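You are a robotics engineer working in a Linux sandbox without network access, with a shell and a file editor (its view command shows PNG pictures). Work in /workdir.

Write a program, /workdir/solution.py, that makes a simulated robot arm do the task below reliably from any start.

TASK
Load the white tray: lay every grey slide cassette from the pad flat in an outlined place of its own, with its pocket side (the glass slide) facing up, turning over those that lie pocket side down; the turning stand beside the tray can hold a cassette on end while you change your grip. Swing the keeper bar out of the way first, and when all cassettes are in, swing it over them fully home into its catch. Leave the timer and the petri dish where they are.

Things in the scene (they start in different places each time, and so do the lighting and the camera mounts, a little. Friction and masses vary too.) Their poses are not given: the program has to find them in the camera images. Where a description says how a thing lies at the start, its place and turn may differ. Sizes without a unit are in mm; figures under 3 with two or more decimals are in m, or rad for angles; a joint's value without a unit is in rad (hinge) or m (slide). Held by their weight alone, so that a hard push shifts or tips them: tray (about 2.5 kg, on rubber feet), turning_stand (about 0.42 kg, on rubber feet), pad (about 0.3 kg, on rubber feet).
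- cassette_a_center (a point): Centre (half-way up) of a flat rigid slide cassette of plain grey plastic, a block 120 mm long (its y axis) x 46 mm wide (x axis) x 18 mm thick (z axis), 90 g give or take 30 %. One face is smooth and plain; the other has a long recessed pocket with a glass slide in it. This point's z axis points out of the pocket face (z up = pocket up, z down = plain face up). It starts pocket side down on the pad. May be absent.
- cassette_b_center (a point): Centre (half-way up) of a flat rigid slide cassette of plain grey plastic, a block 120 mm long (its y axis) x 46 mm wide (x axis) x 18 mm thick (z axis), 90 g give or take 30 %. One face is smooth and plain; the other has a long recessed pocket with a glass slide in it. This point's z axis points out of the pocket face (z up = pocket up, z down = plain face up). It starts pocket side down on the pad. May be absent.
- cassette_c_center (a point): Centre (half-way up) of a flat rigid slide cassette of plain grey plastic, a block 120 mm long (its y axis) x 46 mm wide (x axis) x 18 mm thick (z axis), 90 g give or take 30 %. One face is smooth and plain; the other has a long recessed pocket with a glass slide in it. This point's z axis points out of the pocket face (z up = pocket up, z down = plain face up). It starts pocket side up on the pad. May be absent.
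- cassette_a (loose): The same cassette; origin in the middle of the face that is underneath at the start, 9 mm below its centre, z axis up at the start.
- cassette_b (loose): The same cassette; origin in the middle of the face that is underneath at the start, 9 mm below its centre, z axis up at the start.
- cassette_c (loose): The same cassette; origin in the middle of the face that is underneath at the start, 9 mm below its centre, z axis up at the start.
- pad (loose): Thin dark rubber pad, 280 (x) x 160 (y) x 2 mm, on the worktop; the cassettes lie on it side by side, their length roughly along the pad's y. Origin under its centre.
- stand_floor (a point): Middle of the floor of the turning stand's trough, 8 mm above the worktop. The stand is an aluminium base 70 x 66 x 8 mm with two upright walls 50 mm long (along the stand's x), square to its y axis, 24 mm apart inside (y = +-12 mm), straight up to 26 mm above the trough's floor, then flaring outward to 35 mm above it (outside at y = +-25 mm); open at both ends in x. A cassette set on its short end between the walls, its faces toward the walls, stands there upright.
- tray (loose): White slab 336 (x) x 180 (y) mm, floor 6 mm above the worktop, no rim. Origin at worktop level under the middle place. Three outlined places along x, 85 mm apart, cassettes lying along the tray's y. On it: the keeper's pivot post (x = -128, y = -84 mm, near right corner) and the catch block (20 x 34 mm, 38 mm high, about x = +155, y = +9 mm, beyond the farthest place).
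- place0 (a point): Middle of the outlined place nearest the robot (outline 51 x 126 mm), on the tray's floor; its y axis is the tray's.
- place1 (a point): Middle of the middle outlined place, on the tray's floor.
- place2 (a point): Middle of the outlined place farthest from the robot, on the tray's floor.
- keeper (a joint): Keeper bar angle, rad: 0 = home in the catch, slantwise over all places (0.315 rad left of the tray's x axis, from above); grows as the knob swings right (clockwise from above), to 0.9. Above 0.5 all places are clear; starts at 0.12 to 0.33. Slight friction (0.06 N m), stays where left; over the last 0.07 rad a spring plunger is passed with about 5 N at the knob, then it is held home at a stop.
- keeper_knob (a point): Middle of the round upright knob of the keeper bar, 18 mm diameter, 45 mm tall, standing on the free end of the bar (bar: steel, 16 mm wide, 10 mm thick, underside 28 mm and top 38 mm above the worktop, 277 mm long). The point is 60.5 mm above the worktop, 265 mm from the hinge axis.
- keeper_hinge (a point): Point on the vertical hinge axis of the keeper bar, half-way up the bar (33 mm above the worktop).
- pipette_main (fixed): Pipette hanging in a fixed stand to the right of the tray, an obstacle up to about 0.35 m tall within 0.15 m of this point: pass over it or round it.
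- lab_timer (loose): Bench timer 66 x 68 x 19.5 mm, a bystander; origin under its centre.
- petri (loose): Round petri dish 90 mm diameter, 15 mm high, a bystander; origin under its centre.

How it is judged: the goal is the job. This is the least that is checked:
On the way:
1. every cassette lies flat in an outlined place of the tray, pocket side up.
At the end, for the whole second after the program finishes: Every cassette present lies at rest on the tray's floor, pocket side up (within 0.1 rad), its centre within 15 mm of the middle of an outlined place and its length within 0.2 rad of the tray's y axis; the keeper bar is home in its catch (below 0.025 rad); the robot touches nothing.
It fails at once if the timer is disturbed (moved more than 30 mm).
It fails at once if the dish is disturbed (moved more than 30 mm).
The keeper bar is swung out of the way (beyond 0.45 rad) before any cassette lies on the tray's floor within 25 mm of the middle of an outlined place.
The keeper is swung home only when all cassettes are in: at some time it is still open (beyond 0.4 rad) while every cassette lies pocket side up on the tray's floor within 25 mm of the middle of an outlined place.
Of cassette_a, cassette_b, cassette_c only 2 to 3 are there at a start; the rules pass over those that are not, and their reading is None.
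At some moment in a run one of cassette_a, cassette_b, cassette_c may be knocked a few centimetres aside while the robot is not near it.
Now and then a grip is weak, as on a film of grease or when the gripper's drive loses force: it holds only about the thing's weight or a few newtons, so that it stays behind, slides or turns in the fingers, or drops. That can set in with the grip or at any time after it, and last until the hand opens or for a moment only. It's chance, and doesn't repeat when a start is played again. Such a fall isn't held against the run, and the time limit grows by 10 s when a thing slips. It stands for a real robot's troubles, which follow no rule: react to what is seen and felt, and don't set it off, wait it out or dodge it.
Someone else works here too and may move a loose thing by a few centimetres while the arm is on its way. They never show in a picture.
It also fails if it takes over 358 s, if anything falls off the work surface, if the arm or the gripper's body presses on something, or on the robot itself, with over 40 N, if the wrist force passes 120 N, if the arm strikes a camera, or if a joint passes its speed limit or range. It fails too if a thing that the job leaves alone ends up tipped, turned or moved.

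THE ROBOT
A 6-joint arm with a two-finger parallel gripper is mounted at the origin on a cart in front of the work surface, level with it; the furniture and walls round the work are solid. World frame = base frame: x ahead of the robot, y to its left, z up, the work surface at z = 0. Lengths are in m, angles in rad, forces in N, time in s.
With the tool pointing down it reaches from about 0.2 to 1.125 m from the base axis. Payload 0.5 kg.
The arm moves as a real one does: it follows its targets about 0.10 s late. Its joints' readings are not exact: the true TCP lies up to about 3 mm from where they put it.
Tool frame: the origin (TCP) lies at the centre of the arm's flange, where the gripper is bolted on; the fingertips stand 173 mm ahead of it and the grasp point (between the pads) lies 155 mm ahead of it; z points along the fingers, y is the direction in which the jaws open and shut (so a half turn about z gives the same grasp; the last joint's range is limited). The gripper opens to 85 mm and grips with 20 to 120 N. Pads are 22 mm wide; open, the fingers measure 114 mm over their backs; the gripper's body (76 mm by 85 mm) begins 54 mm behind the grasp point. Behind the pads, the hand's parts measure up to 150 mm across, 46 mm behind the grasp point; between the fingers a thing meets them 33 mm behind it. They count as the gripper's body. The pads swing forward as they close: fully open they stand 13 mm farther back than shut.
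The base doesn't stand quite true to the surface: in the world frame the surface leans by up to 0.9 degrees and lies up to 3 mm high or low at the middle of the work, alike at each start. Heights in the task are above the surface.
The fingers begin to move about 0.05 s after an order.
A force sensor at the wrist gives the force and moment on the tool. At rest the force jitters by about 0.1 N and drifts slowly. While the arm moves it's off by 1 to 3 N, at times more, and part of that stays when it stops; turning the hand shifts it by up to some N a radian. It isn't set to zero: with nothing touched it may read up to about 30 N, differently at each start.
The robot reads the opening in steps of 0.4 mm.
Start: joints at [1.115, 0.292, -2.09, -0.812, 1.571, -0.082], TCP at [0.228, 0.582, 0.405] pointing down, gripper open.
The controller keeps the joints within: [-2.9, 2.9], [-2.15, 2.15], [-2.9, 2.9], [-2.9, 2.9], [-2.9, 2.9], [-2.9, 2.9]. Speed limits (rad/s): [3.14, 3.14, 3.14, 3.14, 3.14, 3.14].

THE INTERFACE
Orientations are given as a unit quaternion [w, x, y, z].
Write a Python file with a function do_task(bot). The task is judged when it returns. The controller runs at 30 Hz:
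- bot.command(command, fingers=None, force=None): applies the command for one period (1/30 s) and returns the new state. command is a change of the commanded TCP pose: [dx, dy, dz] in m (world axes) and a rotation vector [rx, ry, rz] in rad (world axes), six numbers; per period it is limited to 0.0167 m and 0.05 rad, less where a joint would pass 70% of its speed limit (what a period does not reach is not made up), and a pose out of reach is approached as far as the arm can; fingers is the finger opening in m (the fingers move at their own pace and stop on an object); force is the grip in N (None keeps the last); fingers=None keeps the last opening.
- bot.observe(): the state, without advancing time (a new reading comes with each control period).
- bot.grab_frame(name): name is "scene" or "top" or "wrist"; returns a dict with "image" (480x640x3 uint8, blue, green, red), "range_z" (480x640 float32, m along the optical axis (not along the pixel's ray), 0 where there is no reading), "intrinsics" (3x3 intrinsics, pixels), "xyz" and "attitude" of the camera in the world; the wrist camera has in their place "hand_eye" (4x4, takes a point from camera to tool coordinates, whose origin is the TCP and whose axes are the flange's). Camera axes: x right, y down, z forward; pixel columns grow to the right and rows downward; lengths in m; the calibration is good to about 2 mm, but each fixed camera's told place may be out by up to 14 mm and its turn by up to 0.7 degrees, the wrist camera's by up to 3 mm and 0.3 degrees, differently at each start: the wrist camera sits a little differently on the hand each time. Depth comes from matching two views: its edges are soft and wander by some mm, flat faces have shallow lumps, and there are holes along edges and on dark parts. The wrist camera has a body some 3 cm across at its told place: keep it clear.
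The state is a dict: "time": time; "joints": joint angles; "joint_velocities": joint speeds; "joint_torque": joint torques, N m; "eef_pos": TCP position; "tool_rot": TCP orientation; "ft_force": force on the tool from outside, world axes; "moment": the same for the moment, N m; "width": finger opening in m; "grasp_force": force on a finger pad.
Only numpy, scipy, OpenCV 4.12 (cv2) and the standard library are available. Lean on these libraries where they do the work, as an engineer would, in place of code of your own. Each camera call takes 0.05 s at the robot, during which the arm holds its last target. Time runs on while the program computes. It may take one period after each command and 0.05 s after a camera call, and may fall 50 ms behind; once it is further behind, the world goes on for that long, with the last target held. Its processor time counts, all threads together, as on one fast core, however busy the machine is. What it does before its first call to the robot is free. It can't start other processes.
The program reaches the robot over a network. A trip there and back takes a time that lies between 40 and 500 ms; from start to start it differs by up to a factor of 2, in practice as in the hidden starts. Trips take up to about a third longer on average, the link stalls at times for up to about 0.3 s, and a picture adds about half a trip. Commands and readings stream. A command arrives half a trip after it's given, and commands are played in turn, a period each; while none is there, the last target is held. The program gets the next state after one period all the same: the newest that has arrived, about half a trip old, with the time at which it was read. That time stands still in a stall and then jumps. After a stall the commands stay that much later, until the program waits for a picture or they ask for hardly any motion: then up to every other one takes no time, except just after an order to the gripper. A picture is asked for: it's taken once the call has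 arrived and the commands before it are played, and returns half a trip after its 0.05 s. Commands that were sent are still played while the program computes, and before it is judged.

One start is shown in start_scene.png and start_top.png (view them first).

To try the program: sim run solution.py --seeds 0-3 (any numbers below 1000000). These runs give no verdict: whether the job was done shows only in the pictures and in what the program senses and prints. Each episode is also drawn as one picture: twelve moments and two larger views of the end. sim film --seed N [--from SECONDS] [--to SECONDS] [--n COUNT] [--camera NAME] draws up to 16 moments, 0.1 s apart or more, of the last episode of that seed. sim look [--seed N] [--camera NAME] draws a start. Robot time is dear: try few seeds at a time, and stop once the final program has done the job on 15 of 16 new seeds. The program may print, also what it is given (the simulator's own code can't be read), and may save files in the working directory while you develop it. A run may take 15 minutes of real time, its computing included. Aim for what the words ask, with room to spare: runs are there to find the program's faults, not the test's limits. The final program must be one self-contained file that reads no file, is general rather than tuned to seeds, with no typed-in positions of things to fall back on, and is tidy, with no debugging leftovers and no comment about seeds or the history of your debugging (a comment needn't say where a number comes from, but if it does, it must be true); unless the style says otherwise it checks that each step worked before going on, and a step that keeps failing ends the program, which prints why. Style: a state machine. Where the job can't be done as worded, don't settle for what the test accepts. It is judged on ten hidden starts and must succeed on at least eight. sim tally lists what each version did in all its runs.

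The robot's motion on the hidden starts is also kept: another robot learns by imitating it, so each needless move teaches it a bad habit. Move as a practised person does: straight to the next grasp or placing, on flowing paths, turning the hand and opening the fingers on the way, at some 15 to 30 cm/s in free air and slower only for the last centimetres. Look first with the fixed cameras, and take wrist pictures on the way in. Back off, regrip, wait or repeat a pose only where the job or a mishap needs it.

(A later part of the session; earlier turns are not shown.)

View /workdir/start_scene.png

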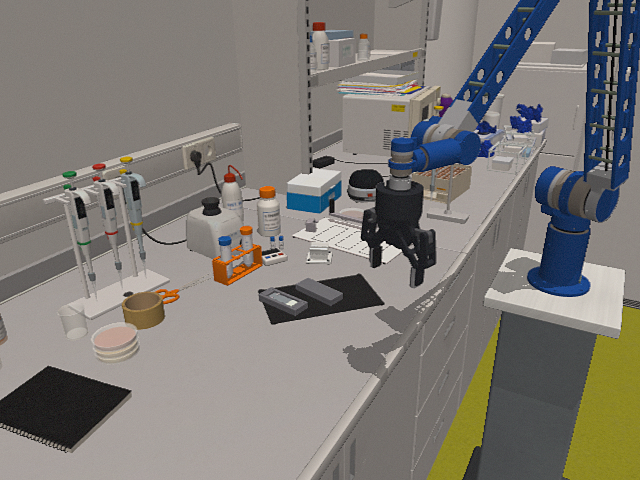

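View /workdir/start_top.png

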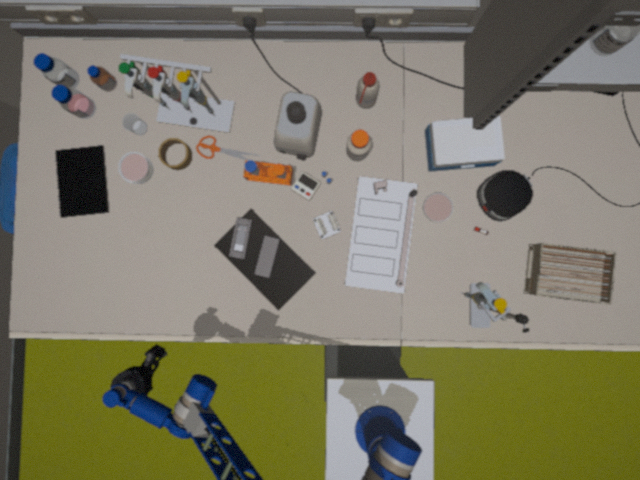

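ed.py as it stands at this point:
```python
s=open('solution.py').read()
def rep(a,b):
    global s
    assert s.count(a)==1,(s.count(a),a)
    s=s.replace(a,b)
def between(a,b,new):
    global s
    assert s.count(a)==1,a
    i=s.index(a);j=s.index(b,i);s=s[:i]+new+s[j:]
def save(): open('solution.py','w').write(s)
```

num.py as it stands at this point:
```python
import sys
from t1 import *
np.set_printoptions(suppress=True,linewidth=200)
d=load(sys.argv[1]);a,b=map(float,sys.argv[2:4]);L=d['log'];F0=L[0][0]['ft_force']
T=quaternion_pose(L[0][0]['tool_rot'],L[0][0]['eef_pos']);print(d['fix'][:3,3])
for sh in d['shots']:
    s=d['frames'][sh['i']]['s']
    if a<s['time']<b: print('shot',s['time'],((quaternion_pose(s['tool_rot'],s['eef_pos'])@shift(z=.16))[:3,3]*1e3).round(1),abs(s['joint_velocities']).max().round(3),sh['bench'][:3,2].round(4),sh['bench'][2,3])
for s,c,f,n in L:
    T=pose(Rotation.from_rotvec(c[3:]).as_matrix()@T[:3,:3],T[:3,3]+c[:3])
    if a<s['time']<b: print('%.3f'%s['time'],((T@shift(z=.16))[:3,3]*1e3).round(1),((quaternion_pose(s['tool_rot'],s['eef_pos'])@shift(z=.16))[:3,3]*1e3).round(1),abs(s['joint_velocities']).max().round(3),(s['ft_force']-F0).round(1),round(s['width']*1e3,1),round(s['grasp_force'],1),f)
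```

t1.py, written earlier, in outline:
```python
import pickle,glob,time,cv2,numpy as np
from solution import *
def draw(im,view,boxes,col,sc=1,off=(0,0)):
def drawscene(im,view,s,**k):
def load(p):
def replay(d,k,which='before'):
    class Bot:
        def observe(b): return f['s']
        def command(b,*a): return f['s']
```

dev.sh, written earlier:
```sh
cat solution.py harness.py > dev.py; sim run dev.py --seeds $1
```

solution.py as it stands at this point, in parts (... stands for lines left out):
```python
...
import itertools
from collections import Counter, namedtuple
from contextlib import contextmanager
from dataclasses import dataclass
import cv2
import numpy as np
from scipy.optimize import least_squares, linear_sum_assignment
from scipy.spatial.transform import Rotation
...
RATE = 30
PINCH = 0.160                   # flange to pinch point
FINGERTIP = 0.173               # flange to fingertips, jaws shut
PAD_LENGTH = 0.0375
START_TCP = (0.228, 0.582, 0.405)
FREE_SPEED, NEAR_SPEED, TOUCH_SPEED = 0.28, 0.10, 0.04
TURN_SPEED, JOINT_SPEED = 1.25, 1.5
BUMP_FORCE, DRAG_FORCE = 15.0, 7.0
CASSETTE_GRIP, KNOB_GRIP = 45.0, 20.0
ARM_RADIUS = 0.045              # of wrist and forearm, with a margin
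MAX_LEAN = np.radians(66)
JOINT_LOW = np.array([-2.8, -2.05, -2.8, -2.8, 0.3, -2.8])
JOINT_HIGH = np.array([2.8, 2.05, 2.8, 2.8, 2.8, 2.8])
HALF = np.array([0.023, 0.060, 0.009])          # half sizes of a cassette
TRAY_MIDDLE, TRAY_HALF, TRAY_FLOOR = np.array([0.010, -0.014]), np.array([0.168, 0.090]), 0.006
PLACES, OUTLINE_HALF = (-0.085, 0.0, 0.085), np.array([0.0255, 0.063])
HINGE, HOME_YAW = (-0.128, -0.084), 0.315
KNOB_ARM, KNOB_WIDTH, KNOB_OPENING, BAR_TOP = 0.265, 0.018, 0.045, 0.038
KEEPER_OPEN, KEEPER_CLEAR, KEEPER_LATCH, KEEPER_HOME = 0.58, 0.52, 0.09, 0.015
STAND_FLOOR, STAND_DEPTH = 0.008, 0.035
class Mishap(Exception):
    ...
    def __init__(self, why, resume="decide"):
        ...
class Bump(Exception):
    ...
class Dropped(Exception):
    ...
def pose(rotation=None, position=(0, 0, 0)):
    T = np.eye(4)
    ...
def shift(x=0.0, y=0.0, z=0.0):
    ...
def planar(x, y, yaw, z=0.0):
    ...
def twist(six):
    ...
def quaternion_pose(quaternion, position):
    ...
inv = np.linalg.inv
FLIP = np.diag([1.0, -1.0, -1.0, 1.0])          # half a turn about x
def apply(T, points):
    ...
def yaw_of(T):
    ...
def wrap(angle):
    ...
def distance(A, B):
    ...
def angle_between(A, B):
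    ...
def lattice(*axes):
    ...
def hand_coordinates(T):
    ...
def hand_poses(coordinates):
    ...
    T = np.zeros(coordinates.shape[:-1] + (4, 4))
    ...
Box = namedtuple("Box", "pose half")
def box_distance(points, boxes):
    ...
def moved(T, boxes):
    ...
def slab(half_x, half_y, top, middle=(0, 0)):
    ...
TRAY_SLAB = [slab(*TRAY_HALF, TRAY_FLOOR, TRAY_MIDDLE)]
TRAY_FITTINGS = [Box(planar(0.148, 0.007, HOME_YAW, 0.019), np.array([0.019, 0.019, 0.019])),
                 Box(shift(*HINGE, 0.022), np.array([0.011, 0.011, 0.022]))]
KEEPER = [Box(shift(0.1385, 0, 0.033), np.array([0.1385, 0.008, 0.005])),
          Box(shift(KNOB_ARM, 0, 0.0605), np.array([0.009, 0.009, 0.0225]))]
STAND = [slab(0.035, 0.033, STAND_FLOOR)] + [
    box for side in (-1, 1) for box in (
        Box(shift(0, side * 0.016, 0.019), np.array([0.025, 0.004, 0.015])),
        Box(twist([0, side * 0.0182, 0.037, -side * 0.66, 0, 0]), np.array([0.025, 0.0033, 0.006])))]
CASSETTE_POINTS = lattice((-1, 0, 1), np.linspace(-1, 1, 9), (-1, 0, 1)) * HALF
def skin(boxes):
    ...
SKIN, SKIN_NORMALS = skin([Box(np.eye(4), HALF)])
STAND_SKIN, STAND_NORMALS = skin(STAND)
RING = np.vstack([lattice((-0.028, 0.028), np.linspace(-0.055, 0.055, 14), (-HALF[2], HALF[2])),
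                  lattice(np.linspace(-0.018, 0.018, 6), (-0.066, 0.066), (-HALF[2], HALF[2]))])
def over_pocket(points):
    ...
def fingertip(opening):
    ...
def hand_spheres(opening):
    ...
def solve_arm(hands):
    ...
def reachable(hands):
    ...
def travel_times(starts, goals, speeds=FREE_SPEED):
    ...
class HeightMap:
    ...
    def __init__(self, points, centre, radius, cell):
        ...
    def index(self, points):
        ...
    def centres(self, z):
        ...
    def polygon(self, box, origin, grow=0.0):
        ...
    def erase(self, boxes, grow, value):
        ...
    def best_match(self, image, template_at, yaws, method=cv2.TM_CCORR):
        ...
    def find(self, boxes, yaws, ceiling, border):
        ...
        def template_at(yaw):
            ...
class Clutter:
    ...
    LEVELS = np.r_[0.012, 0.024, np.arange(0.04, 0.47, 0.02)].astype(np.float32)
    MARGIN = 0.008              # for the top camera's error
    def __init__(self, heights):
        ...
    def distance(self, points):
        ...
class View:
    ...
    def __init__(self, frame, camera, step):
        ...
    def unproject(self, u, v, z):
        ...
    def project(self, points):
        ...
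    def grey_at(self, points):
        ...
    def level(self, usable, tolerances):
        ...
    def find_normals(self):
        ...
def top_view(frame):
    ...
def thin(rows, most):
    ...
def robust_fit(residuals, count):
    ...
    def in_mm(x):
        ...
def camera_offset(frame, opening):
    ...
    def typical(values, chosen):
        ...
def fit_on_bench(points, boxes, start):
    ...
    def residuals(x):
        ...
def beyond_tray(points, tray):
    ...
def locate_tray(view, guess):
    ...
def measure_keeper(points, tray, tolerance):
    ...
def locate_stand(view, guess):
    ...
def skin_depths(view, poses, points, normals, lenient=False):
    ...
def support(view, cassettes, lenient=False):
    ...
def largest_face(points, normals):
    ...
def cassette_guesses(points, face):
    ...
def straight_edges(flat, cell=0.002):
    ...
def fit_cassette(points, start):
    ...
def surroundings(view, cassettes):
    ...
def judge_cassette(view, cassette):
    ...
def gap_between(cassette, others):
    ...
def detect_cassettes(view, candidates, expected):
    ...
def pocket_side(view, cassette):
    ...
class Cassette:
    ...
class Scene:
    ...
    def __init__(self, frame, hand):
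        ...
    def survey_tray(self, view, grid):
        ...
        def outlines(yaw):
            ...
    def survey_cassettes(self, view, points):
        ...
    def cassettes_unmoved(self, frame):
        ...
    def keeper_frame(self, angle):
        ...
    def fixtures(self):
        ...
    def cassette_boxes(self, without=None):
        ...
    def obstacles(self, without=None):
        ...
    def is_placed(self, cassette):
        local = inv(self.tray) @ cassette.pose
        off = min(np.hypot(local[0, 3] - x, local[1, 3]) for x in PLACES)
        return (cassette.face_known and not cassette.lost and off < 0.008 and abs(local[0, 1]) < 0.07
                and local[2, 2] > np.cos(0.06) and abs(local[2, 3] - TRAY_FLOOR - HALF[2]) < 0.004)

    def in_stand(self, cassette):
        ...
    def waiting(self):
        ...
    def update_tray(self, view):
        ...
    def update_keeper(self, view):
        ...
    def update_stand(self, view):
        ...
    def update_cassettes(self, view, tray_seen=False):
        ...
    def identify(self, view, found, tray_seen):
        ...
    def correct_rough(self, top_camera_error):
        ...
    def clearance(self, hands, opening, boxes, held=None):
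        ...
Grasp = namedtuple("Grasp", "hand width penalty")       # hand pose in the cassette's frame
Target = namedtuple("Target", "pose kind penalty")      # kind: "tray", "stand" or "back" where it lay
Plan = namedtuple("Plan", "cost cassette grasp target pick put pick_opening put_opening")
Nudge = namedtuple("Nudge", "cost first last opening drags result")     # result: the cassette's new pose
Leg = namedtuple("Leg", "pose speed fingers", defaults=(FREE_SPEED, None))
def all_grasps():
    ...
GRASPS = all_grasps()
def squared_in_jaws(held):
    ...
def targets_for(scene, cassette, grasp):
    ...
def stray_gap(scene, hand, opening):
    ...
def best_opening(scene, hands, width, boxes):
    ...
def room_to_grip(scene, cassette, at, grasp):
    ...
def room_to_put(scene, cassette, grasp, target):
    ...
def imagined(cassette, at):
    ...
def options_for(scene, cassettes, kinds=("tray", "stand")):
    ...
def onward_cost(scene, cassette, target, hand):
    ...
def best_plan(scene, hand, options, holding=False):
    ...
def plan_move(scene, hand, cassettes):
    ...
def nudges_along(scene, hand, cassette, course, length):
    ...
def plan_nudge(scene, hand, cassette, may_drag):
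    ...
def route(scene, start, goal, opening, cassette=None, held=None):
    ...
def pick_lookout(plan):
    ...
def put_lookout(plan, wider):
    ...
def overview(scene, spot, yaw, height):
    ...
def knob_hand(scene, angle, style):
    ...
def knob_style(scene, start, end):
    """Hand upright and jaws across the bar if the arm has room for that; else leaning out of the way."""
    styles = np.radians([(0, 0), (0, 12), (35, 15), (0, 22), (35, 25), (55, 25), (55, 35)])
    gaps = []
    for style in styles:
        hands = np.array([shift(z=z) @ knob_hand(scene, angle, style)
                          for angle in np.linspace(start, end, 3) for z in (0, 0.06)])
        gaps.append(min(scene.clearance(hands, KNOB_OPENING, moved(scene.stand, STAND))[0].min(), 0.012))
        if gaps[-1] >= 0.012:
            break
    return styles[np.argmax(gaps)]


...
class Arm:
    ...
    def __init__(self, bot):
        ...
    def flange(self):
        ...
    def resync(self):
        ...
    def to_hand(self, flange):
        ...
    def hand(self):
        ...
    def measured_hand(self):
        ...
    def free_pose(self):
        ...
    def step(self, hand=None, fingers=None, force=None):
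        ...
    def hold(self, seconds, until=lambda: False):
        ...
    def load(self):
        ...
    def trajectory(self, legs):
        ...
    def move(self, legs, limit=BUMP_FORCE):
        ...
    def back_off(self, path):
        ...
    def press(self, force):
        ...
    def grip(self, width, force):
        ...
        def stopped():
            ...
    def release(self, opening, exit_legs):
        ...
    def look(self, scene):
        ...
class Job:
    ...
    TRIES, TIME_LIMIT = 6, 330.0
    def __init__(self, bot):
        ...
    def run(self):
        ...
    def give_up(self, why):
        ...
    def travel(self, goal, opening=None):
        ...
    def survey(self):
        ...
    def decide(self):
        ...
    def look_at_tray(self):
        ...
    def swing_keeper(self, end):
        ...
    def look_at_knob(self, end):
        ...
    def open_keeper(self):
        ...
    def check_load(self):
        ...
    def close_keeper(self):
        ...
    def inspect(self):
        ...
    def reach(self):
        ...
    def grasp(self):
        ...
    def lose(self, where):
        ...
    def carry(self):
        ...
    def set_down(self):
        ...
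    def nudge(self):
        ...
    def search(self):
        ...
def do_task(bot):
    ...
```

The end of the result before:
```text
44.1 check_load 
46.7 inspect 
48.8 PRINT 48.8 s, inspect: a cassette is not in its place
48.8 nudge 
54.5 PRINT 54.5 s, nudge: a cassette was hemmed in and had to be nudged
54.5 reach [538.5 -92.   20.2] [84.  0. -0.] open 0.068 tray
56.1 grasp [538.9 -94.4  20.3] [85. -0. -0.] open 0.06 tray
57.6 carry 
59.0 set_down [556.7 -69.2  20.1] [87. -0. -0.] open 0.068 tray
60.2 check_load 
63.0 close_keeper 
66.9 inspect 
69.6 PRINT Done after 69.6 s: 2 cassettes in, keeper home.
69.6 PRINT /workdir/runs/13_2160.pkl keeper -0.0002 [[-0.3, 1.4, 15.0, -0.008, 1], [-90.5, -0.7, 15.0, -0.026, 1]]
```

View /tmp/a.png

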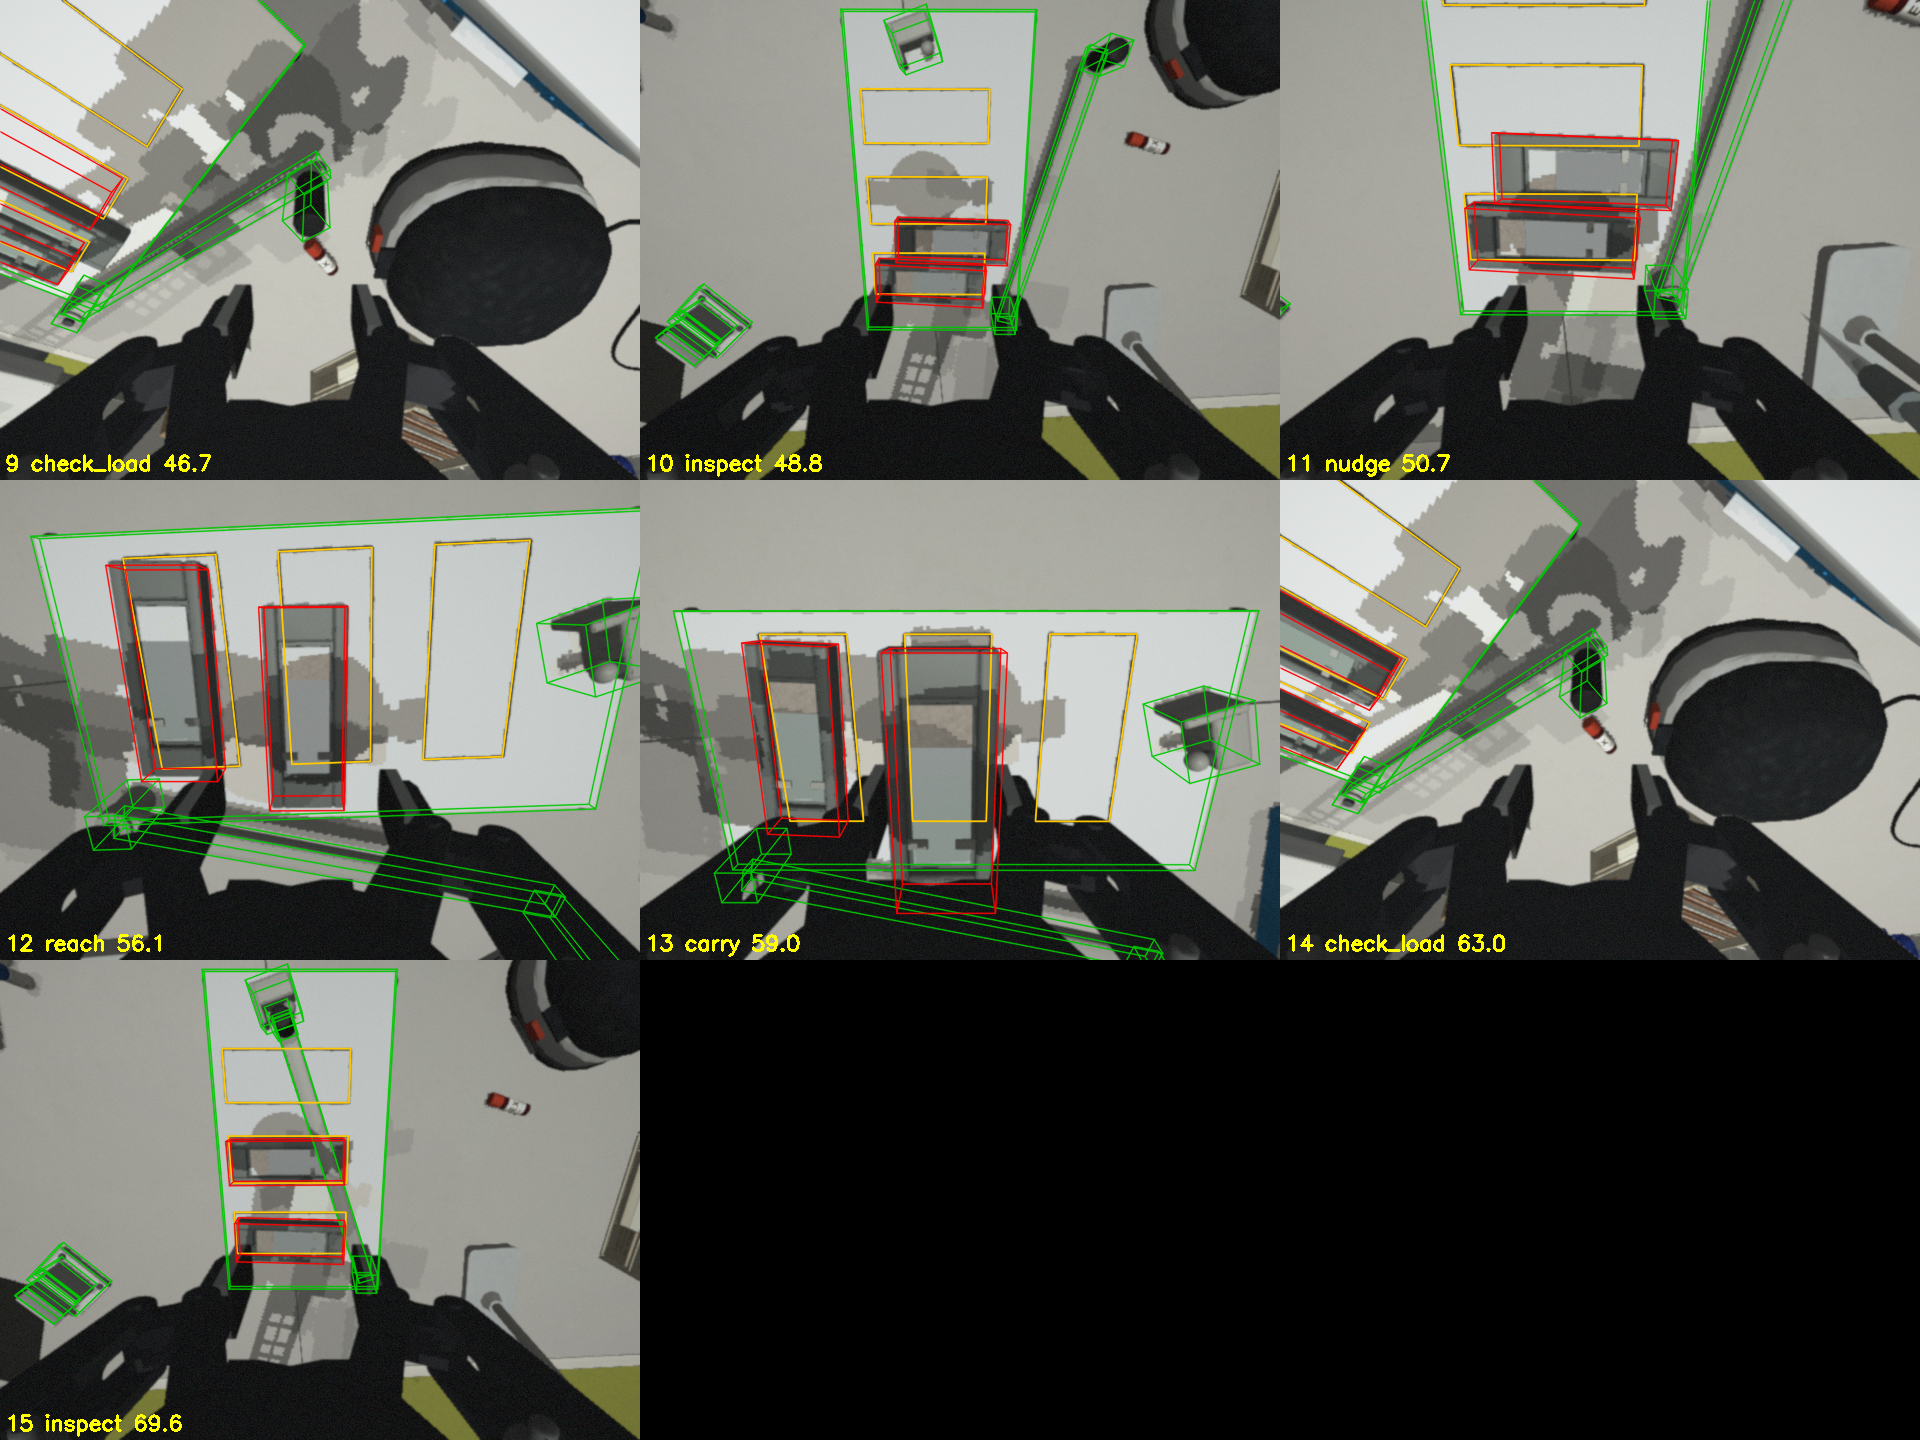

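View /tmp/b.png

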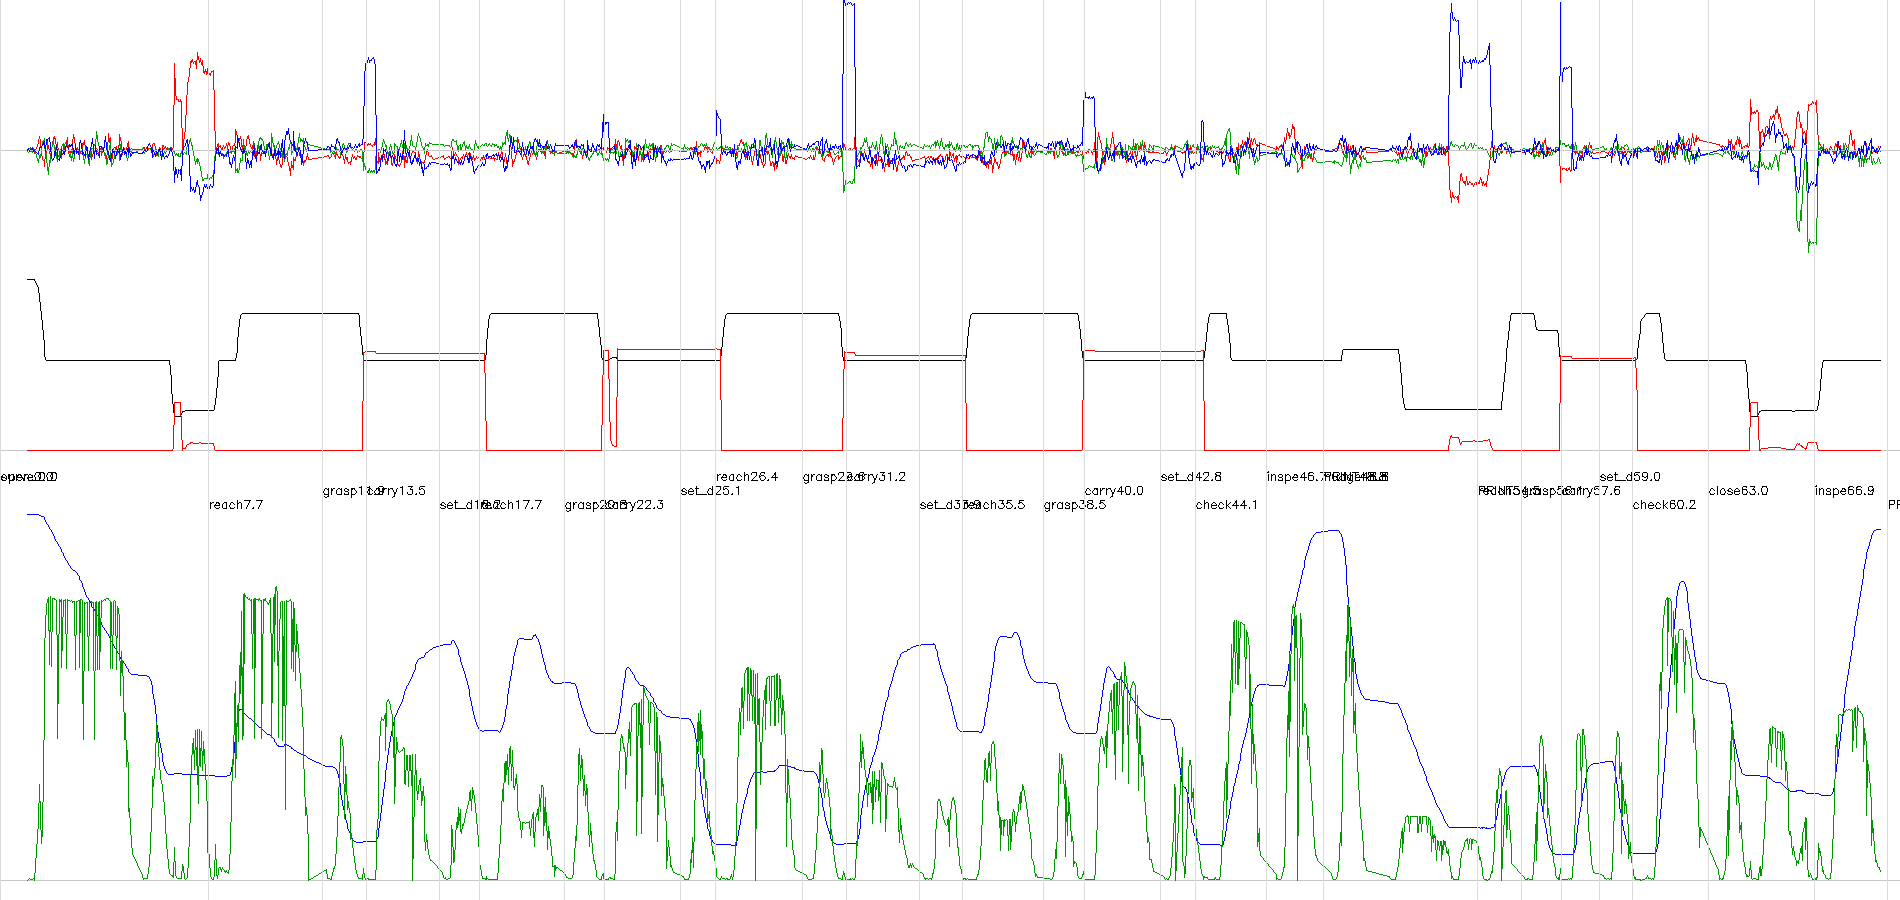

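```bash
cd /workdir; python3 - <<'E'
from ed import *
rep("(35, 25), (55, 25), (55, 35)]","(35, 25), (35, 35), (50, 35)]")
rep("""        return (cassette.face_known and not cassette.lost and off < 0.008 and""","""        allowed = 0.005 if self.keeper > KEEPER_CLEAR else 0.008        # a closed bar makes the fits coarser
        return (cassette.face_known and not cassette.lost and off < allowed and""")
save()
E
sh dev.sh 10-17 | grep -v drawn
```

```text
seed 10: ran (56.64 s, 1.63 s of it while the program computed)
  peaks (forces smoothed over 0.04 s; joint_speed as a share of its limit): {'wrist_N': 9.79, 'joint_speed': 0.44}; upsets: ['cassette_b knocked at 17.9 s']
  printed:
    6.4 s, open_keeper: the knob did not come along
    9.7 s, open_keeper: the knob did not come along
    48.9 s, inspect: the keeper is not home but at 0.567 rad
    Done after 55.2 s: 2 cassettes in, keeper home.
    /workdir/runs/17_2235.pkl keeper 0.0003 [[-85.3, 0.2, 14.9, 0.006, 1], [-0.1, 1.1, 14.9, 0.005, 1]]
seed 11: ran (70.73 s, 2.23 s of it while the program computed)
  peaks (forces smoothed over 0.04 s; joint_speed as a share of its limit): {'wrist_N': 13.01, 'joint_speed': 0.51}; upsets: ['cassette_c knocked at 25.6 s']
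  printed:
    44.1 s, carry: the cassette slipped out of the jaws
    Done after 69.3 s: 3 cassettes in, keeper home.
    /workdir/runs/16_2230.pkl keeper 0.0016 [[-86.6, -1.1, 14.6, 0.005, 1], [86.2, -0.0, 15.1, -0.005, 1], [-1.8, -0.7, 15.0, -0.001, 1]]
seed 12: ran (55.33 s, 1.57 s of it while the program computed)
  peaks (forces smoothed over 0.04 s; joint_speed as a share of its limit): {'wrist_N': 11.59, 'joint_speed': 0.48}; upsets: ['cassette_a knocked at 16.7 s']
  printed:
    28.8 s, reach: the cassette needs another grip
    Done after 53.9 s: 2 cassettes in, keeper home.
    /workdir/runs/15_2232.pkl keeper 0.0016 [[-86.4, 0.6, 15.1, 0.008, 1], [-2.1, 0.8, 14.9, 0.004, 1]]
seed 13: ran (46.83 s, 1.36 s of it while the program computed)
  peaks (forces smoothed over 0.04 s; joint_speed as a share of its limit): {'wrist_N': 8.9, 'joint_speed': 0.52}; upsets: ['tray was moved 32 mm at 2.9 s']
  printed:
    Done after 45.4 s: 2 cassettes in, keeper home.
    /workdir/runs/14_2237.pkl keeper 0.0014 [[-86.5, -1.4, 14.9, -0.003, 1], [-1.1, -1.9, 14.9, -0.002, 1]]
seed 14: ran (42.81 s, 1.43 s of it while the program computed)
  peaks (forces smoothed over 0.04 s; joint_speed as a share of its limit): {'wrist_N': 11.33, 'joint_speed': 0.44}
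  printed:
    Done after 41.4 s: 2 cassettes in, keeper home.
    /workdir/runs/18_2267.pkl keeper 0.0003 [[-84.8, 0.1, 15.1, 0.009, 1], [-0.0, -1.8, 15.0, -0.008, 1]]
seed 15: ran (32.78 s, 1.71 s of it while the program computed)
  peaks (forces smoothed over 0.04 s; joint_speed as a share of its limit): {'wrist_N': 12.2, 'joint_speed': 0.47}
  printed:
    0.0 s, survey: the top camera shows no keeper bar or no turning stand
    26.1 s, carry: can't make out the cassette in the jaws and its target
    27.5 s, carry: can't make out the cassette in the jaws and its target
    28.6 s, carry: can't make out the cassette in the jaws and its target
    29.6 s, carry: can't make out the cassette in the jaws and its target
    30.5 s, carry: can't make out the cassette in the jaws and its target
    31.4 s, carry: can't make out the cassette in the jaws and its target
    Stopped: carry keeps failing: can't make out the cassette in the jaws and its target
    /workdir/runs/19_2277.pkl keeper 0.5563 [[0.0, 0.0, 15.0, -0.0, 1], [104.1, 316.5, 204.7, -0.576, -1]]
seed 16: ran (71.64 s, 1.87 s of it while the program computed)
  peaks (forces smoothed over 0.04 s; joint_speed as a share of its limit): {'wrist_N': 12.52, 'joint_speed': 0.51}; upsets: ['tray was moved 20 mm at 3.0 s']
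  printed:
    22.7 s, carry: the cassette slipped out of the jaws
    63.6 s, inspect: the keeper is not home but at 0.567 rad
    Done after 70.2 s: 3 cassettes in, keeper home.
    /workdir/runs/20_2280.pkl keeper -0.0014 [[-0.7, 1.1, 15.0, 0.007, 1], [-86.5, 2.4, 14.8, -0.01, 1], [86.7, 2.3, 14.9, -0.008, 1]]
seed 17: ran (87.68 s, 3.99 s of it while the program computed)
  peaks (forces smoothed over 0.04 s; joint_speed as a share of its limit): {'wrist_N': 17.13, 'joint_speed': 0.48}; upsets: ['cassette_b knocked at 62.8 s']
  printed:
    63.4 s, inspect: a cassette is not in its place
    76.3 s, nudge: a cassette was hemmed in and had to be nudged
    81.1 s, carry: can't make out the cassette in the jaws and its target
    82.2 s, carry: can't make out the cassette in the jaws and its target
    83.3 s, carry: can't make out the cassette in the jaws and its target
    84.3 s, carry: can't make out the cassette in the jaws and its target
    85.3 s, carry: can't make out the cassette in the jaws and its target
    86.2 s, carry: can't make out the cassette in the jaws and its target
    Stopped: carry keeps failing: can't make out the cassette in the jaws and its target
    /workdir/runs/21_2300.pkl keeper 0.5809 [[86.4, -0.9, 197.6, 0.0, 1], [-11.9, 39.6, 14.9, 0.039, 1], [-86.5, 1.2, 15.2, -0.006, 1]]
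8 run
```

```bash
cd /workdir; python3 show.py runs/21_* 11 23 | tail -32; cp /tmp/a.png /tmp/c.png; python3 show.py runs/17_* 0 3 | head -8; cp /tmp/a.png /tmp/d.png; python3 num.py runs/17_* 5.7 6.6 | awk 'NR%3==0'; python3 show.py runs/15_* | head -24;python3 show.py runs/19_* 0 6 | head -12; python3 - <<'E'
from t1 import *
A=[]
d=load(glob.glob('runs/19_*')[0])
for f in [x for x in d['frames'] if x['name']=='top']:
    v=top_view(f);im=f['image'].copy()
    try: s=Scene(f,hand_poses([.228,.582,.245,1.197,0,0]));drawscene(im,v,s)
    except Mishap as e: print(e)
    A.append(im)
h=cv2.applyColorMap(np.clip((v.points[...,2]+.01)/.06*255,0,255).astype('uint8'),cv2.COLORMAP_TURBO);h[~v.valid]=0
cv2.imwrite('/tmp/d.png',np.vstack([cv2.imread('/tmp/d.png'),np.hstack(A+[h]),cv2.imread('/tmp/a.png')]))
E
```

View /tmp/c.png

View /tmp/d.png

```text
34.4 set_down [444.7  42.1  26.2] [85. 35.  0.] open 0.068 tray
35.8 reach [465.5 509.6  20.4] [185. -35.  -0.] open 0.068 stand
39.1 grasp [467.  508.7  20.7] [185. -35.  -0.] open 0.068 stand
40.7 carry 
43.4 set_down [442.5 249.1  93.4] [139.  55.  -0.] open 0.068 stand
45.0 reach [456.7 236.8 113. ] [139. -55.   0.] open 0.068 tray
48.2 grasp [458.  235.8 113.5] [138. -55.  -0.] open 0.068 tray
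49.8 carry 
52.6 set_down [617.   44.1  25.6] [85. 35. -0.] open 0.068 tray
54.0 check_load 
57.2 close_keeper 
61.1 inspect 
63.4 PRINT 63.4 s, inspect: a cassette is not in its place
63.4 open_keeper 
68.7 nudge 
76.3 PRINT 76.3 s, nudge: a cassette was hemmed in and had to be nudged
76.3 reach [565.4 -38.   20.4] [-94.  -0.   0.] open 0.068 tray
77.9 grasp [567.3 -39.2  20.3] [-93.  -0.  -0.] open 0.068 tray
79.5 carry 
81.1 PRINT 81.1 s, carry: can't make out the cassette in the jaws and its target
81.1 carry 
82.2 PRINT 82.2 s, carry: can't make out the cassette in the jaws and its target
82.2 carry 
83.3 PRINT 83.3 s, carry: can't make out the cassette in the jaws and its target
83.3 carry 
84.3 PRINT 84.3 s, carry: can't make out the cassette in the jaws and its target
84.3 carry 
85.3 PRINT 85.3 s, carry: can't make out the cassette in the jaws and its target
85.3 carry 
86.2 PRINT 86.2 s, carry: can't make out the cassette in the jaws and its target
86.2 PRINT Stopped: carry keeps failing: can't make out the cassette in the jaws and its target
86.2 PRINT /workdir/runs/21_2300.pkl keeper 0.5809 [[86.4, -0.9, 197.6, 0.0, 1], [-11.9, 39.6, 14.9, 0.039, 1], [-86.5, 1.2, 15.2, -0.006, 1]]
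0.0 survey 
0.0 open_keeper 
6.4 PRINT 6.4 s, open_keeper: the knob did not come along
6.4 open_keeper 
9.7 PRINT 9.7 s, open_keeper: the knob did not come along
9.7 open_keeper 
16.6 reach [438.  550.   16.1] [8. 0. 0.] open 0.06 tray
20.7 grasp [441.7 549.3  16.3] [ 1. -0.  0.] open 0.068 tray
5.750 [727.8 -16.4  61.8] [728.6 -18.8  73.6] 0.162 [ 0.4  0.6 -0.4] 44.9 0.0 None
5.850 [727.8 -16.4  61.8] [729.2 -18.8  67. ] 0.103 [ 0.5  0.3 -0.6] 44.9 0.0 None
5.950 [727.8 -16.4  61.8] [729.5 -18.3  64. ] 0.035 [ 0.4  0.6 -0.3] 44.9 0.0 None
6.058 [727.8 -16.4  61.8] [729.9 -17.4  63.8] 0.011 [0.2 0.7 0.1] 35.5 0.0 None
6.158 [727.8 -16.4  61.8] [729.9 -16.8  63.9] 0.007 [ 0.   0.4 -0.2] 20.5 0.0 None
6.250 [727.8 -16.4  61.8] [729.9 -16.4  63.9] 0.004 [ 0.3  0.8 -0.3] 6.7 0.0 None
6.358 [727.8 -16.4  61.8] [729.3 -16.1  63.5] 0.016 [ 0.2  0.7 -0.2] 0.0 0.0 None
6.458 [727.8 -16.4  61.8] [728.8 -16.   63.2] 0.007 [-0.   0.5  0.3] 0.0 0.0 None
6.542 [727.8 -16.4  61.8] [728.7 -16.   63.1] 0.003 [0.2 0.6 0.1] 0.0 0.0 None
0.0 survey 
0.0 open_keeper 
7.2 reach [454.2 405.7  20.5] [ -8. -35.   0.] open 0.068 stand
10.8 grasp [451.2 390.6  20.8] [ -4. -35.   0.] open 0.068 stand
12.4 carry 
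15.3 set_down [568.9 265.3  97.8] [-69.  55.  -0.] open 0.068 stand
16.8 reach [562.3 282.8  96. ] [-69. -55.  -0.] open 0.068 tray
19.8 grasp [563.9 282.8  96.1] [-69. -55.   0.] open 0.068 tray
21.3 carry 
24.1 set_down [537.7  32.9  25.7] [-88.  35.   0.] open 0.068 tray
25.4 reach [501.7 462.6  20.8] [-10. -35.   0.] open 0.068 stand
28.8 PRINT 28.8 s, reach: the cassette needs another grip
28.8 reach [586.8 474.6  20.7] [ -7. -35.  -0.] open 0.068 stand
30.2 grasp [587.3 473.3  20.7] [ -7. -35.  -0.] open 0.068 stand
31.7 carry 
34.6 set_down [569.2 265.6  96.9] [-69.  55.  -0.] open 0.068 stand
36.1 reach [562.6 283.   96. ] [-69. -55.  -0.] open 0.068 tray
39.3 grasp [561.3 282.6  96.3] [-69. -55.   0.] open 0.068 tray
40.8 carry 
43.7 set_down [453.5  30.6  25.4] [-88.  35.   0.] open 0.068 tray
45.0 check_load 
47.8 close_keeper 
51.6 inspect 
53.9 PRINT Done after 53.9 s: 2 cassettes in, keeper home.
0.0 survey 
0.0 PRINT 0.0 s, survey: the top camera shows no keeper bar or no turning stand
0.0 survey 
0.0 open_keeper 
8.1 reach [394.  418.   16.1] [-8.  0.  0.] open 0.068 tray
12.7 grasp [396.2 414.2  16.1] [-2. -0. -0.] open 0.06 tray
14.3 carry 
17.3 set_down [543.8 -64.8  20.2] [87.  5. -0.] open 0.068 tray
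18.5 reach [483.3 484.9  20.7] [178. -35.   0.] open 0.068 stand
22.0 grasp [483.2 483.3  20.6] [178. -35.  -0.] open 0.068 stand
23.5 carry 
26.1 PRINT 26.1 s, carry: can't make out the cassette in the jaws and its target
the top camera shows no keeper bar or no turning stand
```

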